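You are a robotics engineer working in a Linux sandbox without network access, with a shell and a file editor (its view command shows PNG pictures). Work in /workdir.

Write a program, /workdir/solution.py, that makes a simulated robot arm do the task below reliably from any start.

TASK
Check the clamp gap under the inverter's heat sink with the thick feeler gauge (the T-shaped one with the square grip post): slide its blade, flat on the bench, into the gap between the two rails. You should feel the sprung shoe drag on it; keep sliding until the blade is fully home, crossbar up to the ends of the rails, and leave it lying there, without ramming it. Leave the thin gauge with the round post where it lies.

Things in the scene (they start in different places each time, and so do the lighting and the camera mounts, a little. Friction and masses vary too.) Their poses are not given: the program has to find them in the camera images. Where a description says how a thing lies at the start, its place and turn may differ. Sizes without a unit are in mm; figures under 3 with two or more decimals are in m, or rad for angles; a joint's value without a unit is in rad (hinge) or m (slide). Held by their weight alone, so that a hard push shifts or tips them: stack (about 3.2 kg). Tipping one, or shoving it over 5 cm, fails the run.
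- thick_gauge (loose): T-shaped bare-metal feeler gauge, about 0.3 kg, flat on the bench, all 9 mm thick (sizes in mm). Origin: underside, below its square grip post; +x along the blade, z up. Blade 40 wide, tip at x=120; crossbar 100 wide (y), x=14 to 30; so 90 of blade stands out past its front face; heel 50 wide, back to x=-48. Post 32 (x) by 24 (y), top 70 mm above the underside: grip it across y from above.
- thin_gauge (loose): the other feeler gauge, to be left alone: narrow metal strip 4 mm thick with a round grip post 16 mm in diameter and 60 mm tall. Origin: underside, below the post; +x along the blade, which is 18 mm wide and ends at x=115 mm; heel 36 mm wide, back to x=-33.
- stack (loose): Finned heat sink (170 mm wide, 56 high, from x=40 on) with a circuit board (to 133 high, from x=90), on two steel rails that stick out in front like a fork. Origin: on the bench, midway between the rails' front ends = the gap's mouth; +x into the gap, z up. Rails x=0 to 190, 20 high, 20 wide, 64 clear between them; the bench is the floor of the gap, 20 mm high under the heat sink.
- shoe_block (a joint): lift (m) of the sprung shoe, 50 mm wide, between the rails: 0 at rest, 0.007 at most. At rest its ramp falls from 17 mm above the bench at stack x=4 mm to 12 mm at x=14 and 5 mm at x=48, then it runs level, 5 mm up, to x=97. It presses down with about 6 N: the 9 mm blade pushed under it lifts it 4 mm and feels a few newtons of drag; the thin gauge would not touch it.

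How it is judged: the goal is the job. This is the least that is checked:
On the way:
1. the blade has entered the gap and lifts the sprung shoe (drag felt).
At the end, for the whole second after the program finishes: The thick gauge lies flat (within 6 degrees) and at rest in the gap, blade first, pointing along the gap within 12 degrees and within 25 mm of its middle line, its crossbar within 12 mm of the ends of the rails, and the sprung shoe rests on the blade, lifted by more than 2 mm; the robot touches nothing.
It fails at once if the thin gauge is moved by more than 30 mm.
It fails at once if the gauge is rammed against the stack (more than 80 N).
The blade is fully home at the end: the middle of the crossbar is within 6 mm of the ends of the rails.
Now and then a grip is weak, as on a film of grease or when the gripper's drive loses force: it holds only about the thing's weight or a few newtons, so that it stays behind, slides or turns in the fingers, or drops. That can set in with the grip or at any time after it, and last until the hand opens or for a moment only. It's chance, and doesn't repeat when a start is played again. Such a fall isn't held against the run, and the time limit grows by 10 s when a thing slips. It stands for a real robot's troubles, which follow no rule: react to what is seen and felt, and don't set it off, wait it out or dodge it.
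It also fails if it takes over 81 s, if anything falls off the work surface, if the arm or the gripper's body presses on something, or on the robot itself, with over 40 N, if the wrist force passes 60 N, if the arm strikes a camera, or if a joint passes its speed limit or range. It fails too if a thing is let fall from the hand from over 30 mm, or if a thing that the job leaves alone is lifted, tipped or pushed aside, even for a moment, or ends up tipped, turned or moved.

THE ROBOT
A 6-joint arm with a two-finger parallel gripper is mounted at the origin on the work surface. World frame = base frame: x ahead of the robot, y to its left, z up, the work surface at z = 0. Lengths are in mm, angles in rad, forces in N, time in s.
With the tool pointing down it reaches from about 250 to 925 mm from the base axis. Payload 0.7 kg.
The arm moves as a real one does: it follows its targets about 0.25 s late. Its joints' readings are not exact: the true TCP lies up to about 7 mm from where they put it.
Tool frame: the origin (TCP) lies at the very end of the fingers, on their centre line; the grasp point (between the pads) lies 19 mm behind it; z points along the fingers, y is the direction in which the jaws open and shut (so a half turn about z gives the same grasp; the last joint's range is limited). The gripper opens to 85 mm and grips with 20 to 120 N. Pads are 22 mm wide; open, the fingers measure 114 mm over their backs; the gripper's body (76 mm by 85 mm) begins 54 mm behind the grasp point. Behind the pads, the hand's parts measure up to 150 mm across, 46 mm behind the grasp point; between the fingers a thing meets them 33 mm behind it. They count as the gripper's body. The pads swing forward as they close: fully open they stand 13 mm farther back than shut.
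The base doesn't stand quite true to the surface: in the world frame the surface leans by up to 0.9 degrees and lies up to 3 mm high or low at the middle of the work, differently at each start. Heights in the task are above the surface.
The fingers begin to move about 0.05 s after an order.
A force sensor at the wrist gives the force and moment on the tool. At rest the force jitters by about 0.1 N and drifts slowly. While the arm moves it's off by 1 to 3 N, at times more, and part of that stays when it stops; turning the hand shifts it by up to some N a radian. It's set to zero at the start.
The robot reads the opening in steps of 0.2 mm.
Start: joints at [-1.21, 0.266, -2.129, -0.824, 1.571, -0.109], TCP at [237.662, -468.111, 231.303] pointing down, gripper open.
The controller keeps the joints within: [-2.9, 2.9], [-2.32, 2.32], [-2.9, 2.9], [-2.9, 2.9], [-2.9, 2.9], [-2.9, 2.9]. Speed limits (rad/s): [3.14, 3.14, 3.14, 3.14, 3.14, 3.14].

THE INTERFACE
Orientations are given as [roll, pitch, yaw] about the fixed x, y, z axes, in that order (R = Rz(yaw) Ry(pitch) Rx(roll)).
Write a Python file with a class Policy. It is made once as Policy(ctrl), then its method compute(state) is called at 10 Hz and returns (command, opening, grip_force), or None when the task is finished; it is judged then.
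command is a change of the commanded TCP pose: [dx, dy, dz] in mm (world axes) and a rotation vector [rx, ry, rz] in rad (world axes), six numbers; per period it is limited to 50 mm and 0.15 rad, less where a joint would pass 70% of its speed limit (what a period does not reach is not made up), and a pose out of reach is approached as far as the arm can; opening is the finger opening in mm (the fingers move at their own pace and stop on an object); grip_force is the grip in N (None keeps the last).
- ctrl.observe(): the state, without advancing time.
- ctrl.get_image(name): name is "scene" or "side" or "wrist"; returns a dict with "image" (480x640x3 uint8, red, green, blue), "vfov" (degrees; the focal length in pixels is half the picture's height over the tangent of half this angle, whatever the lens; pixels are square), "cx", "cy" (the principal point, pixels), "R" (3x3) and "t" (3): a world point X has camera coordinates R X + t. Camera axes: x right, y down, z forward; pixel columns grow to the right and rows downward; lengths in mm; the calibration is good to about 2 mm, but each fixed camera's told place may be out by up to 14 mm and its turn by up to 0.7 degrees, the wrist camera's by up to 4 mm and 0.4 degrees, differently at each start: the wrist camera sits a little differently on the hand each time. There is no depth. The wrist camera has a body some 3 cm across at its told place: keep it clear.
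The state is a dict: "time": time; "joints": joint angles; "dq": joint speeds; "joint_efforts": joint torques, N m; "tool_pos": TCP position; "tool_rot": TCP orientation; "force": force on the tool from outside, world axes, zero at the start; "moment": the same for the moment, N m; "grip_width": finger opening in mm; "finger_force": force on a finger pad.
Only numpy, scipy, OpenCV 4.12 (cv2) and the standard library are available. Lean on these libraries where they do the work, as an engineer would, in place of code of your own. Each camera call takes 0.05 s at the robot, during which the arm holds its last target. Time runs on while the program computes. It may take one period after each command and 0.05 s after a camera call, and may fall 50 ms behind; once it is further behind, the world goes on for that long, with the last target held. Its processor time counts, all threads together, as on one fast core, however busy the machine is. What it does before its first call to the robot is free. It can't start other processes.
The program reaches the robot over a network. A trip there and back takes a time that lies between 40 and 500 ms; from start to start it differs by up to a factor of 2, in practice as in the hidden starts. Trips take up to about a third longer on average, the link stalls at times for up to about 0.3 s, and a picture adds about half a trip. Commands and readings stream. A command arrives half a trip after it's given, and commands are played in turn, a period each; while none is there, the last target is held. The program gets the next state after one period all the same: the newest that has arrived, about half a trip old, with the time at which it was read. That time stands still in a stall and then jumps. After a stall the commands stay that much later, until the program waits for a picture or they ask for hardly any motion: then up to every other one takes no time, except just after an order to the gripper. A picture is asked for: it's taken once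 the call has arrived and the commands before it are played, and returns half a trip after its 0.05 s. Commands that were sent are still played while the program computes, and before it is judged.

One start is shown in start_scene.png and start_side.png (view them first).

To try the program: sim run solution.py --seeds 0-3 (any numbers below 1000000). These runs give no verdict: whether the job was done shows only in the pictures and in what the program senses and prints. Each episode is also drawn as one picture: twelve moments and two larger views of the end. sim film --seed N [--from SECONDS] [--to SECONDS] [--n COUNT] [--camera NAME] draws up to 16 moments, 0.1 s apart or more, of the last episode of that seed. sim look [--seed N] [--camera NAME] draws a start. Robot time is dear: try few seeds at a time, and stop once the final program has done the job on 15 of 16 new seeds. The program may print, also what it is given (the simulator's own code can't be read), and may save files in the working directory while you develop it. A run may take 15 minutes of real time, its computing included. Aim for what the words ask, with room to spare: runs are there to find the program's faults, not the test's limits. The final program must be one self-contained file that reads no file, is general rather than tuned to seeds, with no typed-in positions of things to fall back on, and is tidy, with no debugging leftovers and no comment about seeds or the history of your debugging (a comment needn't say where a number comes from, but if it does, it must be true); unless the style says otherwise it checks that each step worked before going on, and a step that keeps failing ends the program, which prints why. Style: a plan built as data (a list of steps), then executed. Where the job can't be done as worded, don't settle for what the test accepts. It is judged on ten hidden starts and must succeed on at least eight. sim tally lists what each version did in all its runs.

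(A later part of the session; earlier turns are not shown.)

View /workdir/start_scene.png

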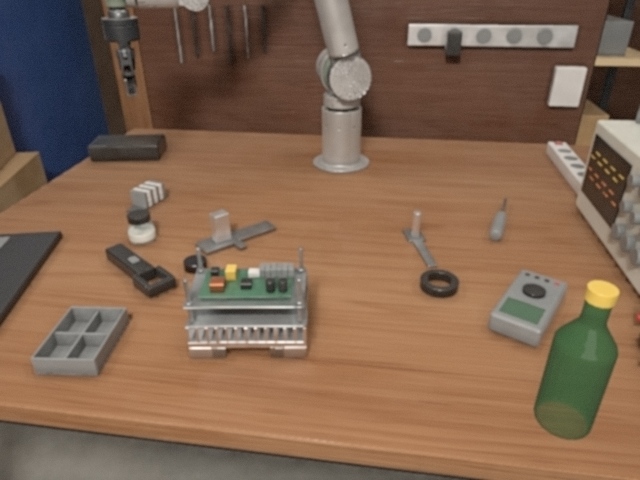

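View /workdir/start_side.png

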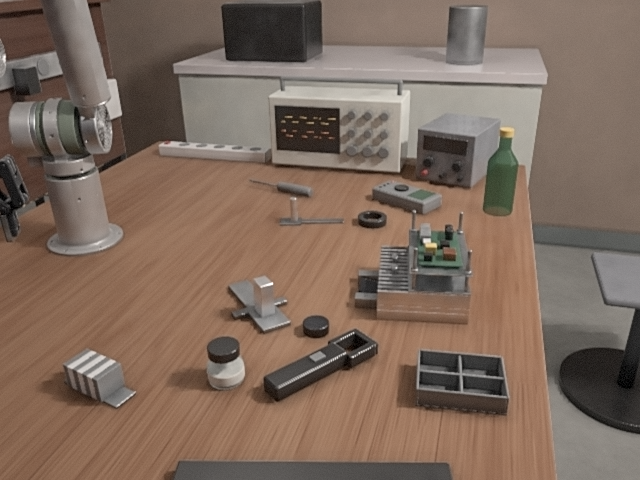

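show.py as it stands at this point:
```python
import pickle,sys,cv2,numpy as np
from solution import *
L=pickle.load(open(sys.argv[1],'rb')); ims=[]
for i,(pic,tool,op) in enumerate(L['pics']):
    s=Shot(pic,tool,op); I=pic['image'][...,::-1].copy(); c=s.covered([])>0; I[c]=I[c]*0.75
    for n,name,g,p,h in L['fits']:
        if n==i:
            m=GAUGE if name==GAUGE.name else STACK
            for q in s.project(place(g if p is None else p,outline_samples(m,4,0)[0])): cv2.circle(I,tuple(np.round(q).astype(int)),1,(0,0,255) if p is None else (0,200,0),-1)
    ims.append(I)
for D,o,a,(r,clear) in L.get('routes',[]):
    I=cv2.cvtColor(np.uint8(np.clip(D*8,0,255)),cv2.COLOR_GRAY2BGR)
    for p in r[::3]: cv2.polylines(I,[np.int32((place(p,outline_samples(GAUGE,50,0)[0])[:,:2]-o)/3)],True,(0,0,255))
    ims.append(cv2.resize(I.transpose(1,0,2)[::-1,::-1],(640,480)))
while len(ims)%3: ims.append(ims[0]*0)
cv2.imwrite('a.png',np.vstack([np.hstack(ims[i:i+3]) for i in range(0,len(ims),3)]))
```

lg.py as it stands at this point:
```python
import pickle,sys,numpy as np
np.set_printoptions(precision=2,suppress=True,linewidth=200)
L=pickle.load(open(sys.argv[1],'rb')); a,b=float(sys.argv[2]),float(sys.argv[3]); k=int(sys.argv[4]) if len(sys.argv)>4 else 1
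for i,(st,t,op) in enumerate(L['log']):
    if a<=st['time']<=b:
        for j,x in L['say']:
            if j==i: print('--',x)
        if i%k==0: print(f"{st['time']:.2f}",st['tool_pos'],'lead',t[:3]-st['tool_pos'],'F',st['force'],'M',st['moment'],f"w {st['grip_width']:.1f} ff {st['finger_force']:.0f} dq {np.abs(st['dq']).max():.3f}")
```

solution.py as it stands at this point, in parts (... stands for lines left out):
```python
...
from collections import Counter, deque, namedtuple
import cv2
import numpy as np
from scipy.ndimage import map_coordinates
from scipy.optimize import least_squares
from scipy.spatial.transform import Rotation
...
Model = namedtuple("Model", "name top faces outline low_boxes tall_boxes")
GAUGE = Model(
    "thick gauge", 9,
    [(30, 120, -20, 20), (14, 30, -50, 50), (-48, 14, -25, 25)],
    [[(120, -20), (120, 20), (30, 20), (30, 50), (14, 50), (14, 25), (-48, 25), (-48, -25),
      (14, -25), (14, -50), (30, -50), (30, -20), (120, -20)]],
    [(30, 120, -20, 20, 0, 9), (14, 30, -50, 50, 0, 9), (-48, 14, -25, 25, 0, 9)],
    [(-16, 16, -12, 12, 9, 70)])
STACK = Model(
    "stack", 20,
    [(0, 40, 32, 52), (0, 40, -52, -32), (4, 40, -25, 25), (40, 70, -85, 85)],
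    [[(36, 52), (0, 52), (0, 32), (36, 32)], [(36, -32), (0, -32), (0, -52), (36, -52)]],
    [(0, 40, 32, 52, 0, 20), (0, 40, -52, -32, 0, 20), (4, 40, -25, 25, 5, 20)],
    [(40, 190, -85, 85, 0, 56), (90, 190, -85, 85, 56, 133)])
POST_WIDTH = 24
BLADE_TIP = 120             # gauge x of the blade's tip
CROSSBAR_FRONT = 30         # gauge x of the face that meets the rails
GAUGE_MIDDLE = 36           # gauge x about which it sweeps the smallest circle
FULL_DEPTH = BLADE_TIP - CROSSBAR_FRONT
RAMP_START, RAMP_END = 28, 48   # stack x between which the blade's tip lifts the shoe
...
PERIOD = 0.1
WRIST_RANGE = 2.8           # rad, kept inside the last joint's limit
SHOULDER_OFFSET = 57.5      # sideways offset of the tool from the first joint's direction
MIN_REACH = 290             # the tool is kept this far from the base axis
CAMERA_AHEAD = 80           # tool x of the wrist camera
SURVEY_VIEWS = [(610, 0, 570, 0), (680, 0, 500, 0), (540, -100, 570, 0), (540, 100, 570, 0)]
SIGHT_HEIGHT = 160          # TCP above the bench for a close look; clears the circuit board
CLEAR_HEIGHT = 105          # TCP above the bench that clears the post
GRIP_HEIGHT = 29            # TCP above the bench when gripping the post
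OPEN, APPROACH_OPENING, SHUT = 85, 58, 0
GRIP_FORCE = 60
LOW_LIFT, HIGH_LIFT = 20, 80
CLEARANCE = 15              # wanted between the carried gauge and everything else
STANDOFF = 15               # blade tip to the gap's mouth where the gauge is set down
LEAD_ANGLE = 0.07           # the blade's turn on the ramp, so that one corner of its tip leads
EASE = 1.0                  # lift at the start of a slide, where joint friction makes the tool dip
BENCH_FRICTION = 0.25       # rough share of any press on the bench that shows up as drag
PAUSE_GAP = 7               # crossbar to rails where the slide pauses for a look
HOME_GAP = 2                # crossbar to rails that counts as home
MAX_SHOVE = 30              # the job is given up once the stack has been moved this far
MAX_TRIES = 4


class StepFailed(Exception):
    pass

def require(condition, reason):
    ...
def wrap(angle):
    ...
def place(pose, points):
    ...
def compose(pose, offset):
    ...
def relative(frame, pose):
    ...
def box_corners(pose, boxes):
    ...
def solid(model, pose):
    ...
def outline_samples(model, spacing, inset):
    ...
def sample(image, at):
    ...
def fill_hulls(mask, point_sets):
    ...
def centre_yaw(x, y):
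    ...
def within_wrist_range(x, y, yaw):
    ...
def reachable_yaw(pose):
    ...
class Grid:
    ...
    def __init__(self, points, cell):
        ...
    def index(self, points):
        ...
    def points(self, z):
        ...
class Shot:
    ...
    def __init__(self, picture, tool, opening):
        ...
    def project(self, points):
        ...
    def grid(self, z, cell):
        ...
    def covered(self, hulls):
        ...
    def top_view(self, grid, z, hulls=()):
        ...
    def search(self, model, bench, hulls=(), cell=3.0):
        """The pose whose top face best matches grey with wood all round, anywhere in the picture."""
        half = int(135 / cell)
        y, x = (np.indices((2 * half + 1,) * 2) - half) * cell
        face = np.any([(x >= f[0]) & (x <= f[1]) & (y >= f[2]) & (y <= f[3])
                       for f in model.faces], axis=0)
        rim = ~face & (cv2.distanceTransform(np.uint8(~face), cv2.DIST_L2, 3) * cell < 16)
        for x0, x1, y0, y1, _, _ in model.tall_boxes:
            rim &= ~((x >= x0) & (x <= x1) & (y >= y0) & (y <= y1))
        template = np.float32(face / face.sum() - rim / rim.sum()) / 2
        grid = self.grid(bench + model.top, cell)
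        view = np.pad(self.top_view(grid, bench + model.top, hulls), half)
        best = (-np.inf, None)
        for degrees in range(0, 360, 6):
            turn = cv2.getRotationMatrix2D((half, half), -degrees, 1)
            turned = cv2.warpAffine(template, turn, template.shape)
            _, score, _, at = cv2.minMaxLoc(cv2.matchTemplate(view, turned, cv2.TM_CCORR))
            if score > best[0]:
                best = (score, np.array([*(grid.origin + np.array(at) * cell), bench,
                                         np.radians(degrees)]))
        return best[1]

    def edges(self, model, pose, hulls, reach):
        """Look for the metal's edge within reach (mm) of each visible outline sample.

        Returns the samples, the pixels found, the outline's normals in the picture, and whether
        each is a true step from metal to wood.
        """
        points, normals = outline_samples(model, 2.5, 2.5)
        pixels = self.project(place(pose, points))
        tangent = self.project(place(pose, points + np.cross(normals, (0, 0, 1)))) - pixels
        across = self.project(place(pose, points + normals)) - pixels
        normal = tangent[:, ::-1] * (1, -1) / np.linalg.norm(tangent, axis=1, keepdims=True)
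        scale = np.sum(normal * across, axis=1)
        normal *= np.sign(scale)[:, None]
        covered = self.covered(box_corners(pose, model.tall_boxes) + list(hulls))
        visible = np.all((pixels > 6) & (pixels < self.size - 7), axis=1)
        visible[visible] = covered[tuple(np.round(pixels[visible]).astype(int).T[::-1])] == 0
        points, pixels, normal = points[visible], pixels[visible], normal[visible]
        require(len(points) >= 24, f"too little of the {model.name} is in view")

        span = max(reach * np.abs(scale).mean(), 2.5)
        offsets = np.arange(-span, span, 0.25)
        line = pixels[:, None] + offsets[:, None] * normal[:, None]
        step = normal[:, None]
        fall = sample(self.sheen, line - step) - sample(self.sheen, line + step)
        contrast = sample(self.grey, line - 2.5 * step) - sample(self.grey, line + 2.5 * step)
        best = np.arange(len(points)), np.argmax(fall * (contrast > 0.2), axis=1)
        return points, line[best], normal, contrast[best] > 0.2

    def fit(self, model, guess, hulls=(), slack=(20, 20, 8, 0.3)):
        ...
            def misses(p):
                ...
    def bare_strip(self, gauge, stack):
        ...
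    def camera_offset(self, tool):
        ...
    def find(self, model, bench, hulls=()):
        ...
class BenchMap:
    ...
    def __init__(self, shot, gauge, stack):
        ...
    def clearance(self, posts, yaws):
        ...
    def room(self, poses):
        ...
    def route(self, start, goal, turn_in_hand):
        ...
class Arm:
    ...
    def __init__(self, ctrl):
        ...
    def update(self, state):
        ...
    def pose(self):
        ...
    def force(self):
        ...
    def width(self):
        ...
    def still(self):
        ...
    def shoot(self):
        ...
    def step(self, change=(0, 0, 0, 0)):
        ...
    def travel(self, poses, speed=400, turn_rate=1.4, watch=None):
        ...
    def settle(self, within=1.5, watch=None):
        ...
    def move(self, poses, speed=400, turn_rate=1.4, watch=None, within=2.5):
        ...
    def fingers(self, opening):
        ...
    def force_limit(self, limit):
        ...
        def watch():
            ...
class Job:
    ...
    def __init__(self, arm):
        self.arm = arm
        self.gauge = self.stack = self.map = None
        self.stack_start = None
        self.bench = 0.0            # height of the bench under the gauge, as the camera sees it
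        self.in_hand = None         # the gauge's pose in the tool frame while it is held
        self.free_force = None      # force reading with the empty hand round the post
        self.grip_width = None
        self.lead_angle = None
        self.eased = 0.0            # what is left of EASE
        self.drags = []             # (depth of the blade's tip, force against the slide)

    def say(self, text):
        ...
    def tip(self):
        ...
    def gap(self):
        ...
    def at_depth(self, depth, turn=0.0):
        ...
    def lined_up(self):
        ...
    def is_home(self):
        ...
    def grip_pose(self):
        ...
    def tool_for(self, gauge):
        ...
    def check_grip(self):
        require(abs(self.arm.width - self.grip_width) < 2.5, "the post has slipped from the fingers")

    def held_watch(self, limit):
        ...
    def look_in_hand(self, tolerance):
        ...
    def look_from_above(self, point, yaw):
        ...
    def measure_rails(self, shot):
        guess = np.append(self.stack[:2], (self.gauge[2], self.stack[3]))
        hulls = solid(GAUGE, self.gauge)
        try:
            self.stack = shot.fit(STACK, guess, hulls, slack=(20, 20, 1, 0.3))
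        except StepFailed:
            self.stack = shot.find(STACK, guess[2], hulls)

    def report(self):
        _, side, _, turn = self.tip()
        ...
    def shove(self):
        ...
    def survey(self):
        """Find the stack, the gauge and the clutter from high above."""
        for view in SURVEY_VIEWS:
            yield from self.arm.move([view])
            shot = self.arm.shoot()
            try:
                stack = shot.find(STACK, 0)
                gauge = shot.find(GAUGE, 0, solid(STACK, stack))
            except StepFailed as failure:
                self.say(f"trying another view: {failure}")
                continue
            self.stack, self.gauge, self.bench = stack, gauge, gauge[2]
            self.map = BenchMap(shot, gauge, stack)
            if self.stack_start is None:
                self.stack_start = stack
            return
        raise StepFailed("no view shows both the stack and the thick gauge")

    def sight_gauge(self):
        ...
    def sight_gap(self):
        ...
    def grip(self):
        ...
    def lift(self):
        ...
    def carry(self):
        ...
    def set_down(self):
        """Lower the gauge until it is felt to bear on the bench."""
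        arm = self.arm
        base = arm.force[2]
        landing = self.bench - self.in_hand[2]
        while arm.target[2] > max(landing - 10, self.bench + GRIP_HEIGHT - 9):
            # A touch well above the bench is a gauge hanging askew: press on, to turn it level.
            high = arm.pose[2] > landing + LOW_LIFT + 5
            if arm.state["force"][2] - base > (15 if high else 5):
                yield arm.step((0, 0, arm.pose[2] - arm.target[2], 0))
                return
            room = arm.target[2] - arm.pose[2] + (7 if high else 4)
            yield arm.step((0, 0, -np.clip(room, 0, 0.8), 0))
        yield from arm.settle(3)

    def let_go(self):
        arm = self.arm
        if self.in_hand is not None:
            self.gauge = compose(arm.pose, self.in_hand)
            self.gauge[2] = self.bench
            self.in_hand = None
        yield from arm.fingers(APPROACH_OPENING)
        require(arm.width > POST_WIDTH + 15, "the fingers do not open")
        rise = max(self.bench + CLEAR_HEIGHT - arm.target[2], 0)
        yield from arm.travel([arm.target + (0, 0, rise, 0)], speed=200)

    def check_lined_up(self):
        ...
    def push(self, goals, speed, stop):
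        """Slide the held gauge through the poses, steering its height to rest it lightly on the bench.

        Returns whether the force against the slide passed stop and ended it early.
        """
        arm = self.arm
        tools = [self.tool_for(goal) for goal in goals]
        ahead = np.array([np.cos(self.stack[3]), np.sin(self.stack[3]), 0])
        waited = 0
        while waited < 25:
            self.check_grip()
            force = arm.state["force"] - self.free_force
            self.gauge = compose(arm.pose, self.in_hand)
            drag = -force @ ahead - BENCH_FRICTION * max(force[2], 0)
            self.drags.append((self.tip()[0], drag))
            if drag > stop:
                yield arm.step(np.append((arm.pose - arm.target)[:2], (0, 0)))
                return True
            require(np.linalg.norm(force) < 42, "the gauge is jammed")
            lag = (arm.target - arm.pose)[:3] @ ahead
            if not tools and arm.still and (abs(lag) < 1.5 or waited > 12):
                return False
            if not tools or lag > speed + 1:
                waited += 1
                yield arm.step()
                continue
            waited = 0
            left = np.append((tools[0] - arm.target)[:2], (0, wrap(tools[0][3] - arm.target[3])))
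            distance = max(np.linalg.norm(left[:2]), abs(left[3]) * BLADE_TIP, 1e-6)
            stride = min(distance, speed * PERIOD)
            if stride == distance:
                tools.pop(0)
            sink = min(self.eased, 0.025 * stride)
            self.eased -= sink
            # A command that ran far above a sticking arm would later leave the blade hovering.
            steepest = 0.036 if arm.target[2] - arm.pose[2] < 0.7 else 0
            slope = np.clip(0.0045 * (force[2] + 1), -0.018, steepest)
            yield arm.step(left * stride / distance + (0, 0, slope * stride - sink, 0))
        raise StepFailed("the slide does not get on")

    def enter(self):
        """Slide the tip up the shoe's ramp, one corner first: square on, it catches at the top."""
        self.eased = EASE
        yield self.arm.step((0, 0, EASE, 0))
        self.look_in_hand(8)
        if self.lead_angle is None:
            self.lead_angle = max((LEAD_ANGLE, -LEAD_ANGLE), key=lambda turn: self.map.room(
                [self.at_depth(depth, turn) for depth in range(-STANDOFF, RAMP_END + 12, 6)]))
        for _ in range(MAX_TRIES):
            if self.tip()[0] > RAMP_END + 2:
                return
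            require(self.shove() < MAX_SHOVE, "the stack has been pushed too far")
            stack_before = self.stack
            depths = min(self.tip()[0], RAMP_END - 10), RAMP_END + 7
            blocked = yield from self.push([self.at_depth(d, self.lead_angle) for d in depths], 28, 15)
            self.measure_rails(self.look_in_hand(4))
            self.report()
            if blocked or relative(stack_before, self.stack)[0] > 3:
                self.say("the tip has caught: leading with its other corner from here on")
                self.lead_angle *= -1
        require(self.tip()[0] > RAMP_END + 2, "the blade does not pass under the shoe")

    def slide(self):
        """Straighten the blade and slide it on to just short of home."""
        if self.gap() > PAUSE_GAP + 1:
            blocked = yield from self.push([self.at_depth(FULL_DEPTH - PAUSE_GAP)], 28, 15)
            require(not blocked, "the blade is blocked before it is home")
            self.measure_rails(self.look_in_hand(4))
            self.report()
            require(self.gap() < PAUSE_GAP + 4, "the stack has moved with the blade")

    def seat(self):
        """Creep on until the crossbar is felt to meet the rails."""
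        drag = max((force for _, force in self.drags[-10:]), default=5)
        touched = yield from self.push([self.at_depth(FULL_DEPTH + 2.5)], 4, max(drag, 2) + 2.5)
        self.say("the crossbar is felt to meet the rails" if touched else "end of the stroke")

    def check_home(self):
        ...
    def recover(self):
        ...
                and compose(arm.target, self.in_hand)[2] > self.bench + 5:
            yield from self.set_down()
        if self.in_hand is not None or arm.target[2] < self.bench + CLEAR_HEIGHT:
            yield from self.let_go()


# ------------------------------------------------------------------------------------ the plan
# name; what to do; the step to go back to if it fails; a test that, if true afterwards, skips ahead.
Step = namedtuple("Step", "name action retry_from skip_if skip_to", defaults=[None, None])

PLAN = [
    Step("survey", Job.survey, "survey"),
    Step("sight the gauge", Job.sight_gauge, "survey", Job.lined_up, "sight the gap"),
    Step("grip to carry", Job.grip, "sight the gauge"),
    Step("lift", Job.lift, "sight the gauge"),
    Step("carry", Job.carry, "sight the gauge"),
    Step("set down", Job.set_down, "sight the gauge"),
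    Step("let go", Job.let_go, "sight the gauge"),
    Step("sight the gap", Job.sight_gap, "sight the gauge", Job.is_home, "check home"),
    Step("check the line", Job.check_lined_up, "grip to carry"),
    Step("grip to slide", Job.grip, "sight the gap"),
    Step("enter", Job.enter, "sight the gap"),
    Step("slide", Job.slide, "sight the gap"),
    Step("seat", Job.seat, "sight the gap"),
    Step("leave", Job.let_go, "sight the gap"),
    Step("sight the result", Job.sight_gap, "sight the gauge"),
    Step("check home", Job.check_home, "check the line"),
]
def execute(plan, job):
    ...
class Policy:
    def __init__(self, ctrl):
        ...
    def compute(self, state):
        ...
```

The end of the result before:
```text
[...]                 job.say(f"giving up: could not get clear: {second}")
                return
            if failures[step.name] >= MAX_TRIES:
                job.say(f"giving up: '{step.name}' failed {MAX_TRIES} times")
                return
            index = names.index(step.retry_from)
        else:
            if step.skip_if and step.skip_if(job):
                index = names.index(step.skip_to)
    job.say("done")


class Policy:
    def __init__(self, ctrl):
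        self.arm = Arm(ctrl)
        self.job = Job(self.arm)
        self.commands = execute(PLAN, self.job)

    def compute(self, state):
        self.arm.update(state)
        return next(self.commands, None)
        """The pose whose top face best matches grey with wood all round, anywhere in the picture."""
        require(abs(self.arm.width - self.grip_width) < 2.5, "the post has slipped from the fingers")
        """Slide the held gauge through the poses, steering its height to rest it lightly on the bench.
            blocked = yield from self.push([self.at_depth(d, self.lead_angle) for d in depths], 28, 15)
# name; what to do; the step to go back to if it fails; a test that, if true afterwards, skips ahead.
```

```bash
cd /workdir; python3 - <<'E'
s=open('solution.py').read()
def rep(a,b):
    global s
    assert s.count(a)==1,a
    s=s.replace(a,b)
def between(a,b,new):
    global s
    i=s.index(a); j=s.index(b,i); s=s[:i]+new+s[j:]
rep("-0.018, steepest","-0.026, steepest")
rep("# the job is given up once the stack has been moved this far","# no more tries at the ramp once the stack has been moved this far")
rep('''            if self.stack_start is None:
                self.stack_start = stack
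''','')
rep('''            self.stack = shot.find(STACK, guess[2], hulls)
''','''            self.stack = shot.find(STACK, guess[2], hulls)
        if self.stack_start is None:
            self.stack_start = self.stack
''')
rep("        self.stack_start = None\n","        self.stack_start = None     # the stack's pose when first seen from close by\n")
between("        while arm.target[2] > max(landing","    def let_go",'''        lowest = max(landing - 10, self.bench + GRIP_HEIGHT - 9)
        for _ in range(150):
            # A touch well above the bench is a gauge hanging askew: press on, to turn it level.
            high = arm.pose[2] > landing + LOW_LIFT + 5
            if arm.state["force"][2] - base > (15 if high else 5):
                yield arm.step((0, 0, arm.pose[2] - arm.target[2], 0))
                return
            if arm.target[2] <= lowest:     # the post is sliding up between the pads
                yield from arm.settle(3)
                return
            room = arm.target[2] - arm.pose[2] + (7 if high else 4)
            yield arm.step((0, 0, -np.clip(room, 0, 0.8), 0))
        raise StepFailed("the gauge does not come down")

''')
rep("The pose whose top face best matches grey with wood all round, anywhere in the picture.","The pose, anywhere in view, at which the top face best matches grey amid wood.")
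rep("the post has slipped from the fingers","the post has left the fingers")
rep("Slide the held gauge through the poses, steering its height to rest it lightly on the bench.","Slide the held gauge through the poses, steering it to rest lightly on the bench.")
rep('''            depths = min(self.tip()[0], RAMP_END - 10), RAMP_END + 7
            blocked = yield from self.push([self.at_depth(d, self.lead_angle) for d in depths], 28, 15)
''','''            goals = [self.at_depth(depth, self.lead_angle)
                     for depth in (min(self.tip()[0], RAMP_END - 10), RAMP_END + 8)]
            blocked = yield from self.push(goals, SLIDE_SPEED, BLOCKED)
''')
rep("yield from self.push([self.at_depth(FULL_DEPTH - PAUSE_GAP)], 28, 15)","yield from self.push([goal], SLIDE_SPEED, BLOCKED)")
rep('''            blocked = yield from self.push([goal]''','''            goal = self.at_depth(FULL_DEPTH - PAUSE_GAP)
            blocked = yield from self.push([goal]''')
rep('''        touched = yield from self.push([self.at_depth(FULL_DEPTH + 2.5)], 4, max(drag, 2) + 2.5)''','''        goal = self.at_depth(FULL_DEPTH + 2.5)
        touched = yield from self.push([goal], CREEP_SPEED, max(drag, 2) + 2.5)''')
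rep("LEAD_ANGLE = 0.07 ","SLIDE_SPEED, CREEP_SPEED = 28, 4\nBLOCKED = 15                # N of drag at which a slide is stopped\nLEAD_ANGLE = 0.07 ")
rep("# name; what to do; the step to go back to if it fails; a test that, if true afterwards, skips ahead.","# name; what to do; the step to go back to if it fails; a test made afterwards, and where it leads.")
rep('''        require(len(points) >= 24, f"too little of the {model.name} is in view")

''','''        require(len(points) >= 24, f"too little of the {model.name} is in view")
''')
open('solution.py','w').write(s)
E
cat > inj.py <<'E'

_Q=Policy
class Policy(_Q):
    n=0; done2=False
    def compute(s,st):
        r=_Q.compute(s,st)
        if r is None: return r
        last=_L['say'][-1][1]
        if last=='carry' or 0<s.n<22:
            s.n+=1
            if 14<s.n<22: r=(r[0],50,r[2])
        if last=='enter' and not s.done2 and s.job.tip()[0]>15: s.on=1; r=(r[0],25.2,r[2])
        elif getattr(s,'on',0): s.done2=True
        return r
E
cat solution.py tail.py inj.py > dev.py; sim run dev.py --seeds 17-18 | grep -v '  fit'
```

```text
seed 17: ran (86.63 s, 0.67 s of it while the program computed)
  peaks (forces smoothed over 0.04 s; joint_speed as a share of its limit): {'wrist_N': 26.48, 'joint_speed': 0.37}
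  printed:
      0.0 s  survey
      3.5 s  sight the gauge
      6.9 s  grip to carry
     10.1 s  lift
     12.2 s  carry
     14.1 s  'carry' failed: the post has left the fingers
     16.3 s  sight the gauge
     18.4 s  grip to carry
     21.6 s  lift
     23.7 s  'lift' failed: the gauge has moved 12 mm in the fingers
     29.0 s  sight the gauge
     31.0 s  grip to carry
     34.3 s  lift
     36.3 s  'lift' failed: the gauge has moved 12 mm in the fingers
     40.5 s  sight the gauge
     42.5 s  grip to carry
     45.7 s  lift
     47.9 s  carry
     51.6 s  set down
     54.2 s  let go
     55.6 s  sight the gap
     57.7 s  crossbar 104.2 mm from the rails, tip -3.8 mm off the middle, turned -0.2 degrees; stack moved 0 mm
     57.7 s  check the line
     57.7 s  grip to slide
     61.0 s  enter
     66.0 s  'enter' failed: only 40% of the thick gauge's outline fits the picture
     67.3 s  sight the gap
     69.3 s  crossbar 62.0 mm from the rails, tip -1.0 mm off the middle, turned -4.7 degrees; stack moved 0 mm
     69.3 s  check the line
     69.3 s  grip to slide
     72.4 s  enter
     76.3 s  crossbar 37.3 mm from the rails, tip -0.4 mm off the middle, turned -3.8 degrees; stack moved 1 mm
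     76.3 s  slide
    d/r_2071422.pkl
     79.2 s  crossbar 10.2 mm from the rails, tip +5.7 mm off the middle, turned +0.3 degrees; stack moved 1 mm
     79.2 s  seat
     81.9 s  the crossbar is felt to meet the rails
     81.9 s  leave
     83.2 s  sight the result
     85.1 s  crossbar -0.0 mm from the rails, tip -1.3 mm off the middle, turned +0.1 degrees; stack moved 1 mm
     85.1 s  check home
     85.1 s  the shoe was felt: drag 0.3 N before it, 4.6 N on its ramp
     85.1 s  done
    d/r_2072054.pkl
seed 18: ran (58.82 s, 0.76 s of it while the program computed)
  peaks (forces smoothed over 0.04 s; joint_speed as a share of its limit): {'wrist_N': 22.92, 'joint_speed': 0.42}
  printed:
      0.0 s  survey
      3.4 s  sight the gauge
      6.6 s  grip to carry
      9.8 s  lift
     11.6 s  carry
     13.6 s  'carry' failed: the post has left the fingers
     15.5 s  sight the gauge
     17.4 s  grip to carry
     20.7 s  lift
     22.6 s  carry
     26.8 s  set down
     29.2 s  let go
     30.5 s  sight the gap
     32.6 s  crossbar 105.0 mm from the rails, tip -2.4 mm off the middle, turned -0.1 degrees; stack moved 0 mm
     32.6 s  check the line
     32.6 s  grip to slide
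     35.9 s  enter
     40.6 s  'enter' failed: only 27% of the thick gauge's outline fits the picture
     41.9 s  sight the gap
     43.7 s  crossbar 62.7 mm from the rails, tip +2.3 mm off the middle, turned -3.5 degrees; stack moved 0 mm
     43.7 s  check the line
     43.7 s  grip to slide
     46.9 s  enter
     50.0 s  crossbar 34.6 mm from the rails, tip -0.7 mm off the middle, turned -4.0 degrees; stack moved 1 mm
     50.0 s  slide
     52.2 s  crossbar 6.8 mm from the rails, tip -0.1 mm off the middle, turned +0.0 degrees; stack moved 1 mm
     52.2 s  seat
     54.3 s  the crossbar is felt to meet the rails
     54.3 s  leave
     55.5 s  sight the result
     57.3 s  crossbar 0.0 mm from the rails, tip -0.8 mm off the middle, turned -0.3 degrees; stack moved 1 mm
     57.3 s  check home
     57.3 s  the shoe was felt: drag -0.2 N before it, 4.2 N on its ramp
     57.3 s  done
    d/r_2068147.pkl
seed 17 drawn, picture: /workdir/pics/film_25_17.png
seed 18 drawn, picture: /workdir/pics/film_25_18.png
2 run
```

```bash
cd /workdir; python3 show.py d/r_2072054.pkl; python3 -c "
import cv2,pickle,numpy as np;I=cv2.imread('a.png');cv2.imwrite('a.png',I[:1440])
np.set_printoptions(precision=2,suppress=True)
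L=pickle.load(open('d/r_2072054.pkl','rb'))
for n,m,g,p,h in L['fits']: print(n,m,g,p)"; python3 lg.py d/r_2072054.pkl 20.5 28 3;python3 lg.py d/r_2072054.pkl 33.5 37 3; python3 lg.py d/r_2072054.pkl 76 82 3
```

View /workdir/a.png

```text
0 stack [651.01 -31.56   0.     6.18] [652.67 -33.38  -1.07   6.23]
0 thick gauge [385.   210.81   0.     0.52] [389.12 209.54   7.57   0.5 ]
1 thick gauge [390.44 213.35   7.57   0.52] [387.34 213.7   -0.29   0.51]
2 thick gauge [386.64 213.22  19.25   0.51] [386.65 213.39  18.83   0.5 ]
3 thick gauge [478.34  39.24  -0.29   0.31] [478.32  42.38  -1.49   0.27]
4 thick gauge [477.36  42.31  17.95   0.27] [470.35  39.99   8.01   0.27]
5 thick gauge [478.37  39.3   -1.49   0.31] [479.32  41.74  -2.26   0.27]
6 thick gauge [478.46  41.66  17.23   0.27] [472.85  39.73   6.67   0.26]
7 thick gauge [478.43  42.45  -2.26   0.21] [480.12  40.98  -2.16   0.26]
8 thick gauge [479.25  40.79  17.33   0.26] [479.75  40.91  17.27   0.26]
9 thick gauge [517.98 -26.12  17.42  -0.06] [518.12 -26.05  17.49  -0.05]
10 thick gauge [519.04 -24.25  -1.62   6.18] [519.42 -27.3   -1.85   6.22]
10 stack [652.67 -33.38  -1.85   6.23] [653.61 -31.39  -1.58   6.23]
11 thick gauge [519.35 -27.31  -1.89  -0.06] [519.75 -27.08  -2.94  -0.06]
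12 thick gauge [590.57 -19.75  -1.65  -0.12] None
13 thick gauge [562.11 -19.08  -1.85   6.18] [562.44 -17.29  -2.84   6.14]
13 stack [653.61 -31.39  -2.84   6.23] [653.7  -31.32  -1.55   6.23]
14 thick gauge [562.41 -17.29  -2.86  -0.14] [562.68 -16.95  -3.01  -0.14]
15 thick gauge [587.19 -19.23  -2.97  -0.13] [587.43 -19.39  -2.75  -0.12]
15 stack [653.7  -31.32  -2.75   6.23] [654.18 -30.74  -1.47   6.23]
16 thick gauge [614.02 -23.55  -2.8   -0.05] [614.26 -23.47  -2.22  -0.05]
16 stack [654.18 -30.74  -2.22   6.23] [654.09 -30.65  -1.14   6.23]
17 thick gauge [623.17 -30.9   -2.84   0.  ] [625.04 -30.91  -2.85  -0.06]
17 stack [654.09 -30.65  -2.85   6.23] [655.06 -31.26  -1.45   6.22]
20.65 [478.66  43.1   28.78] lead [-0.35 -0.73 -1.27] F [-0.11 -0.2   0.12] M [-0.01 -0.01 -0.  ] w 58.1 ff 0 dq 0.011
20.97 [478.51  42.19  28.18] lead [-0.19  0.18 -0.67] F [-0.1  -0.07  0.22] M [-0.02 -0.01 -0.01] w 58.1 ff 0 dq 0.003
21.26 [478.44  42.06  28.05] lead [-0.13  0.32 -0.55] F [-0.28 -0.09  0.15] M [-0.01 -0.01 -0.01] w 37.4 ff 0 dq 0.002
21.52 [478.9   42.1   28.39] lead [-0.59  0.28 -0.88] F [-0.59  0.23  2.16] M [0.21 0.12 0.01] w 23.3 ff 61 dq 0.002
-- lift
21.87 [478.89  42.11  28.4 ] lead [-0.58  0.26  9.11] F [-0.4   0.91  1.2 ] M [0.35 0.06 0.01] w 23.7 ff 38 dq 0.003
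22.13 [478.9   42.11  28.39] lead [-0.59  0.26 19.12] F [-0.08  0.81  1.33] M [0.35 0.06 0.01] w 23.7 ff 38 dq 0.002
22.44 [476.93  42.12  29.09] lead [ 1.38  0.25 18.42] F [-0.36 -0.07 -2.79] M [ 0.01  0.03 -0.01] w 23.7 ff 37 dq 0.125
22.77 [478.1   42.09  43.98] lead [0.21 0.28 3.53] F [-0.16 -0.04 -2.09] M [-0.01  0.01 -0.01] w 23.7 ff 37 dq 0.095
-- 'lift' failed: the gauge has moved 12 mm in the fingers
23.07 [477.99  42.04  47.48] lead [ 0.32  0.33 -0.78] F [-0.25 -0.07 -2.38] M [ 0.    0.01 -0.01] w 23.7 ff 37 dq 0.014
24.02 [477.99  42.02  47.88] lead [ 0.33  0.35 -3.57] F [-0.14 -0.09 -2.38] M [ 0.01  0.02 -0.  ] w 23.7 ff 37 dq 0.001
24.32 [477.97  42.03  47.87] lead [ 0.35  0.34 -4.  ] F [-0.19 -0.54 -2.46] M [-0.    0.01 -0.  ] w 23.7 ff 37 dq 0.001
24.62 [478.71  42.02  47.43] lead [-0.39  0.36 -4.  ] F [-0.16 -0.21 -1.54] M [ 0.01 -0.01 -0.01] w 23.7 ff 37 dq 0.036
24.91 [478.17  42.03  44.7 ] lead [ 0.15  0.35 -3.67] F [-0.2   0.24 -1.83] M [-0.  0. -0.] w 23.7 ff 37 dq 0.008
25.21 [478.15  42.04  44.24] lead [ 0.16  0.34 -4.  ] F [-0.13 -0.29 -1.68] M [ 0.   -0.    0.01] w 23.7 ff 37 dq 0.011
25.52 [478.59  42.02  42.55] lead [-0.27  0.36 -4.  ] F [-0.24 -0.03 -1.7 ] M [0.01 0.   0.  ] w 23.7 ff 37 dq 0.023
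25.81 [478.58  42.02  41.09] lead [-0.27  0.36 -4.  ] F [-0.38 -0.02 -1.74] M [ 0.01 -0.01 -0.01] w 23.7 ff 37 dq 0.008
26.12 [478.65  42.03  39.94] lead [-0.33  0.35 -4.  ] F [-0.18 -0.19 -1.74] M [ 0.01 -0.    0.  ] w 23.7 ff 37 dq 0.021
26.42 [478.6   42.01  38.15] lead [-0.28  0.37 -4.  ] F [-0.25 -0.1  -1.84] M [ 0.02 -0.01 -0.  ] w 23.7 ff 37 dq 0.014
26.70 [478.64  42.01  37.22] lead [-0.33  0.37 -4.  ] F [-0.25 -0.05 -1.71] M [ 0.02 -0.01 -0.  ] w 23.7 ff 37 dq 0.014
27.01 [478.58  42.03  35.48] lead [-0.27  0.34 -4.  ] F [-0.2  -0.34 -1.47] M [ 0.01  0.   -0.01] w 23.5 ff 37 dq 0.019
27.32 [478.58  42.02  34.24] lead [-0.27  0.35 -4.  ] F [-0.31 -0.18 -1.73] M [ 0.01  0.01 -0.  ] w 23.5 ff 37 dq 0.014
27.61 [479.    42.03  33.47] lead [-0.68  0.35  0.  ] F [-1.22 -0.7   3.9 ] M [0.16 0.26 0.05] w 23.5 ff 38 dq 0.017
27.90 [478.76  42.02  31.64] lead [-0.44  0.36  1.83] F [ 0.57 -0.73  4.17] M [ 0.08 -0.06  0.01] w 23.5 ff 40 dq 0.016
33.73 [479.49  41.44  27.35] lead [-0.17  0.3  -0.61] F [-0.13  0.04  0.31] M [-0.01 -0.   -0.01] w 58.1 ff 0 dq 0.002
34.02 [479.88  41.47  27.61] lead [-0.56  0.27 -0.87] F [ 1.02 -3.13  6.29] M [-0.27 -0.09 -0.03] w 23.3 ff 61 dq 0.052
-- lift
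34.32 [479.91  41.51  27.63] lead [-0.59  0.23  0.78] F [-0.49  0.67  1.74] M [0.32 0.08 0.02] w 23.5 ff 41 dq 0.003
34.61 [479.9   41.5   27.62] lead [-0.58  0.24 14.12] F [-0.24  0.65  0.91] M [0.28 0.06 0.01] w 23.7 ff 27 dq 0.002
34.92 [479.91  41.51  27.63] lead [-0.59  0.23 19.11] F [-0.49  0.61  0.9 ] M [0.28 0.05 0.01] w 23.7 ff 27 dq 0.005
35.21 [478.29  41.52  33.67] lead [ 1.03  0.22 13.07] F [ 0.09 -0.17 -2.15] M [ 0.01 -0.01 -0.01] w 23.7 ff 26 dq 0.161
35.52 [479.24  41.44  45.64] lead [0.08 0.3  1.11] F [-0.11  0.09 -1.96] M [ 0.   -0.01 -0.01] w 23.7 ff 25 dq 0.047
-- 'lift' failed: the gauge has moved 12 mm in the fingers
36.42 [479.05  41.44  47.14] lead [ 0.27  0.3  -2.  ] F [-0.26  0.12 -1.99] M [ 0.01 -0.   -0.01] w 23.7 ff 26 dq 0.001
36.73 [479.07  41.44  47.14] lead [ 0.25  0.3  -4.  ] F [-0.31  0.29 -2.17] M [ 0.    0.   -0.01] w 23.7 ff 26 dq 0.002
36.99 [479.07  41.43  47.14] lead [ 0.25  0.3  -4.01] F [-0.32  0.13 -2.18] M [ 0.01  0.   -0.01] w 23.7 ff 26 dq 0.003
76.36 [587.42 -19.65  27.  ] lead [ 8.66 -1.97  0.54] F [-5.33 -0.05  7.04] M [ 0.28  0.35 -0.01] w 23.3 ff 61 dq 0.002
76.62 [587.42 -19.64  27.  ] lead [16.6  -4.72  0.73] F [-5.53  0.02  6.94] M [ 0.28  0.35 -0.01] w 23.3 ff 61 dq 0.001
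76.94 [590.22 -20.03  26.99] lead [21.74 -7.07  0.74] F [-5.25 -0.17  6.57] M [ 0.18  0.29 -0.07] w 23.3 ff 61 dq 0.064
77.27 [597.93 -21.03  27.01] lead [19.31 -7.88  0.72] F [-4.86 -0.64  6.08] M [ 0.16  0.25 -0.07] w 23.3 ff 61 dq 0.081
77.57 [605.69 -22.06  26.98] lead [11.55 -6.86  0.74] F [-4.96 -0.69  5.78] M [ 0.16  0.24 -0.07] w 23.3 ff 61 dq 0.080
77.86 [612.45 -23.25  26.95] lead [ 4.79 -5.67  0.78] F [-4.57  0.44  5.42] M [0.33 0.2  0.01] w 23.3 ff 61 dq 0.039
78.17 [613.92 -23.73  26.95] lead [ 3.32 -5.18  0.78] F [-4.87  0.23  5.53] M [0.33 0.2  0.  ] w 23.3 ff 61 dq 0.003
78.47 [614.02 -23.77  26.95] lead [ 3.22 -5.14  0.78] F [-5.22  0.3   5.75] M [ 0.34  0.22 -0.01] w 23.3 ff 61 dq 0.003
-- crossbar 10.2 mm from the rails, tip +5.7 mm off the middle, turned +0.3 degrees; stack moved 1 mm
-- seat
79.38 [614.02 -23.78  26.95] lead [ 4.42 -5.21  0.78] F [-5.32  0.29  5.83] M [ 0.34  0.23 -0.01] w 23.3 ff 61 dq 0.002
79.66 [614.   -23.79  26.93] lead [ 4.84 -5.23  0.8 ] F [-5.26  0.19  5.6 ] M [ 0.34  0.24 -0.01] w 23.3 ff 61 dq 0.001
79.97 [616.02 -25.3   26.99] lead [ 3.62 -3.76  0.74] F [-2.48  2.61  1.15] M [0.7  0.02 0.22] w 23.3 ff 61 dq 0.031
80.25 [617.75 -28.18  27.15] lead [ 3.08 -0.97  0.57] F [-1.18  2.71 -2.79] M [0.71 0.05 0.23] w 23.3 ff 61 dq 0.011
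80.57 [618.42 -29.32  27.39] lead [3.61 0.09 0.31] F [-1.45  1.67 -4.83] M [0.51 0.41 0.13] w 23.3 ff 60 dq 0.010
80.86 [619.7  -29.79  27.54] lead [3.53 0.5  0.14] F [-2.01  0.72 -6.53] M [0.24 0.66 0.01] w 23.3 ff 60 dq 0.014
81.17 [621.09 -29.99  27.7 ] lead [ 3.34  0.62 -0.05] F [-1.64  0.05 -7.92] M [0.21 0.77 0.01] w 23.3 ff 60 dq 0.012
81.45 [622.33 -30.17  27.81] lead [ 3.29  0.72 -0.19] F [-1.35  0.24 -9.31] M [ 0.19  0.84 -0.01] w 23.3 ff 60 dq 0.014
81.77 [623.26 -30.33  27.77] lead [ 0.    0.   -0.17] F [-6.49 -0.18 -6.38] M [0.15 1.62 0.11] w 23.3 ff 60 dq 0.009
-- the crossbar is felt to meet the rails
-- leave
```

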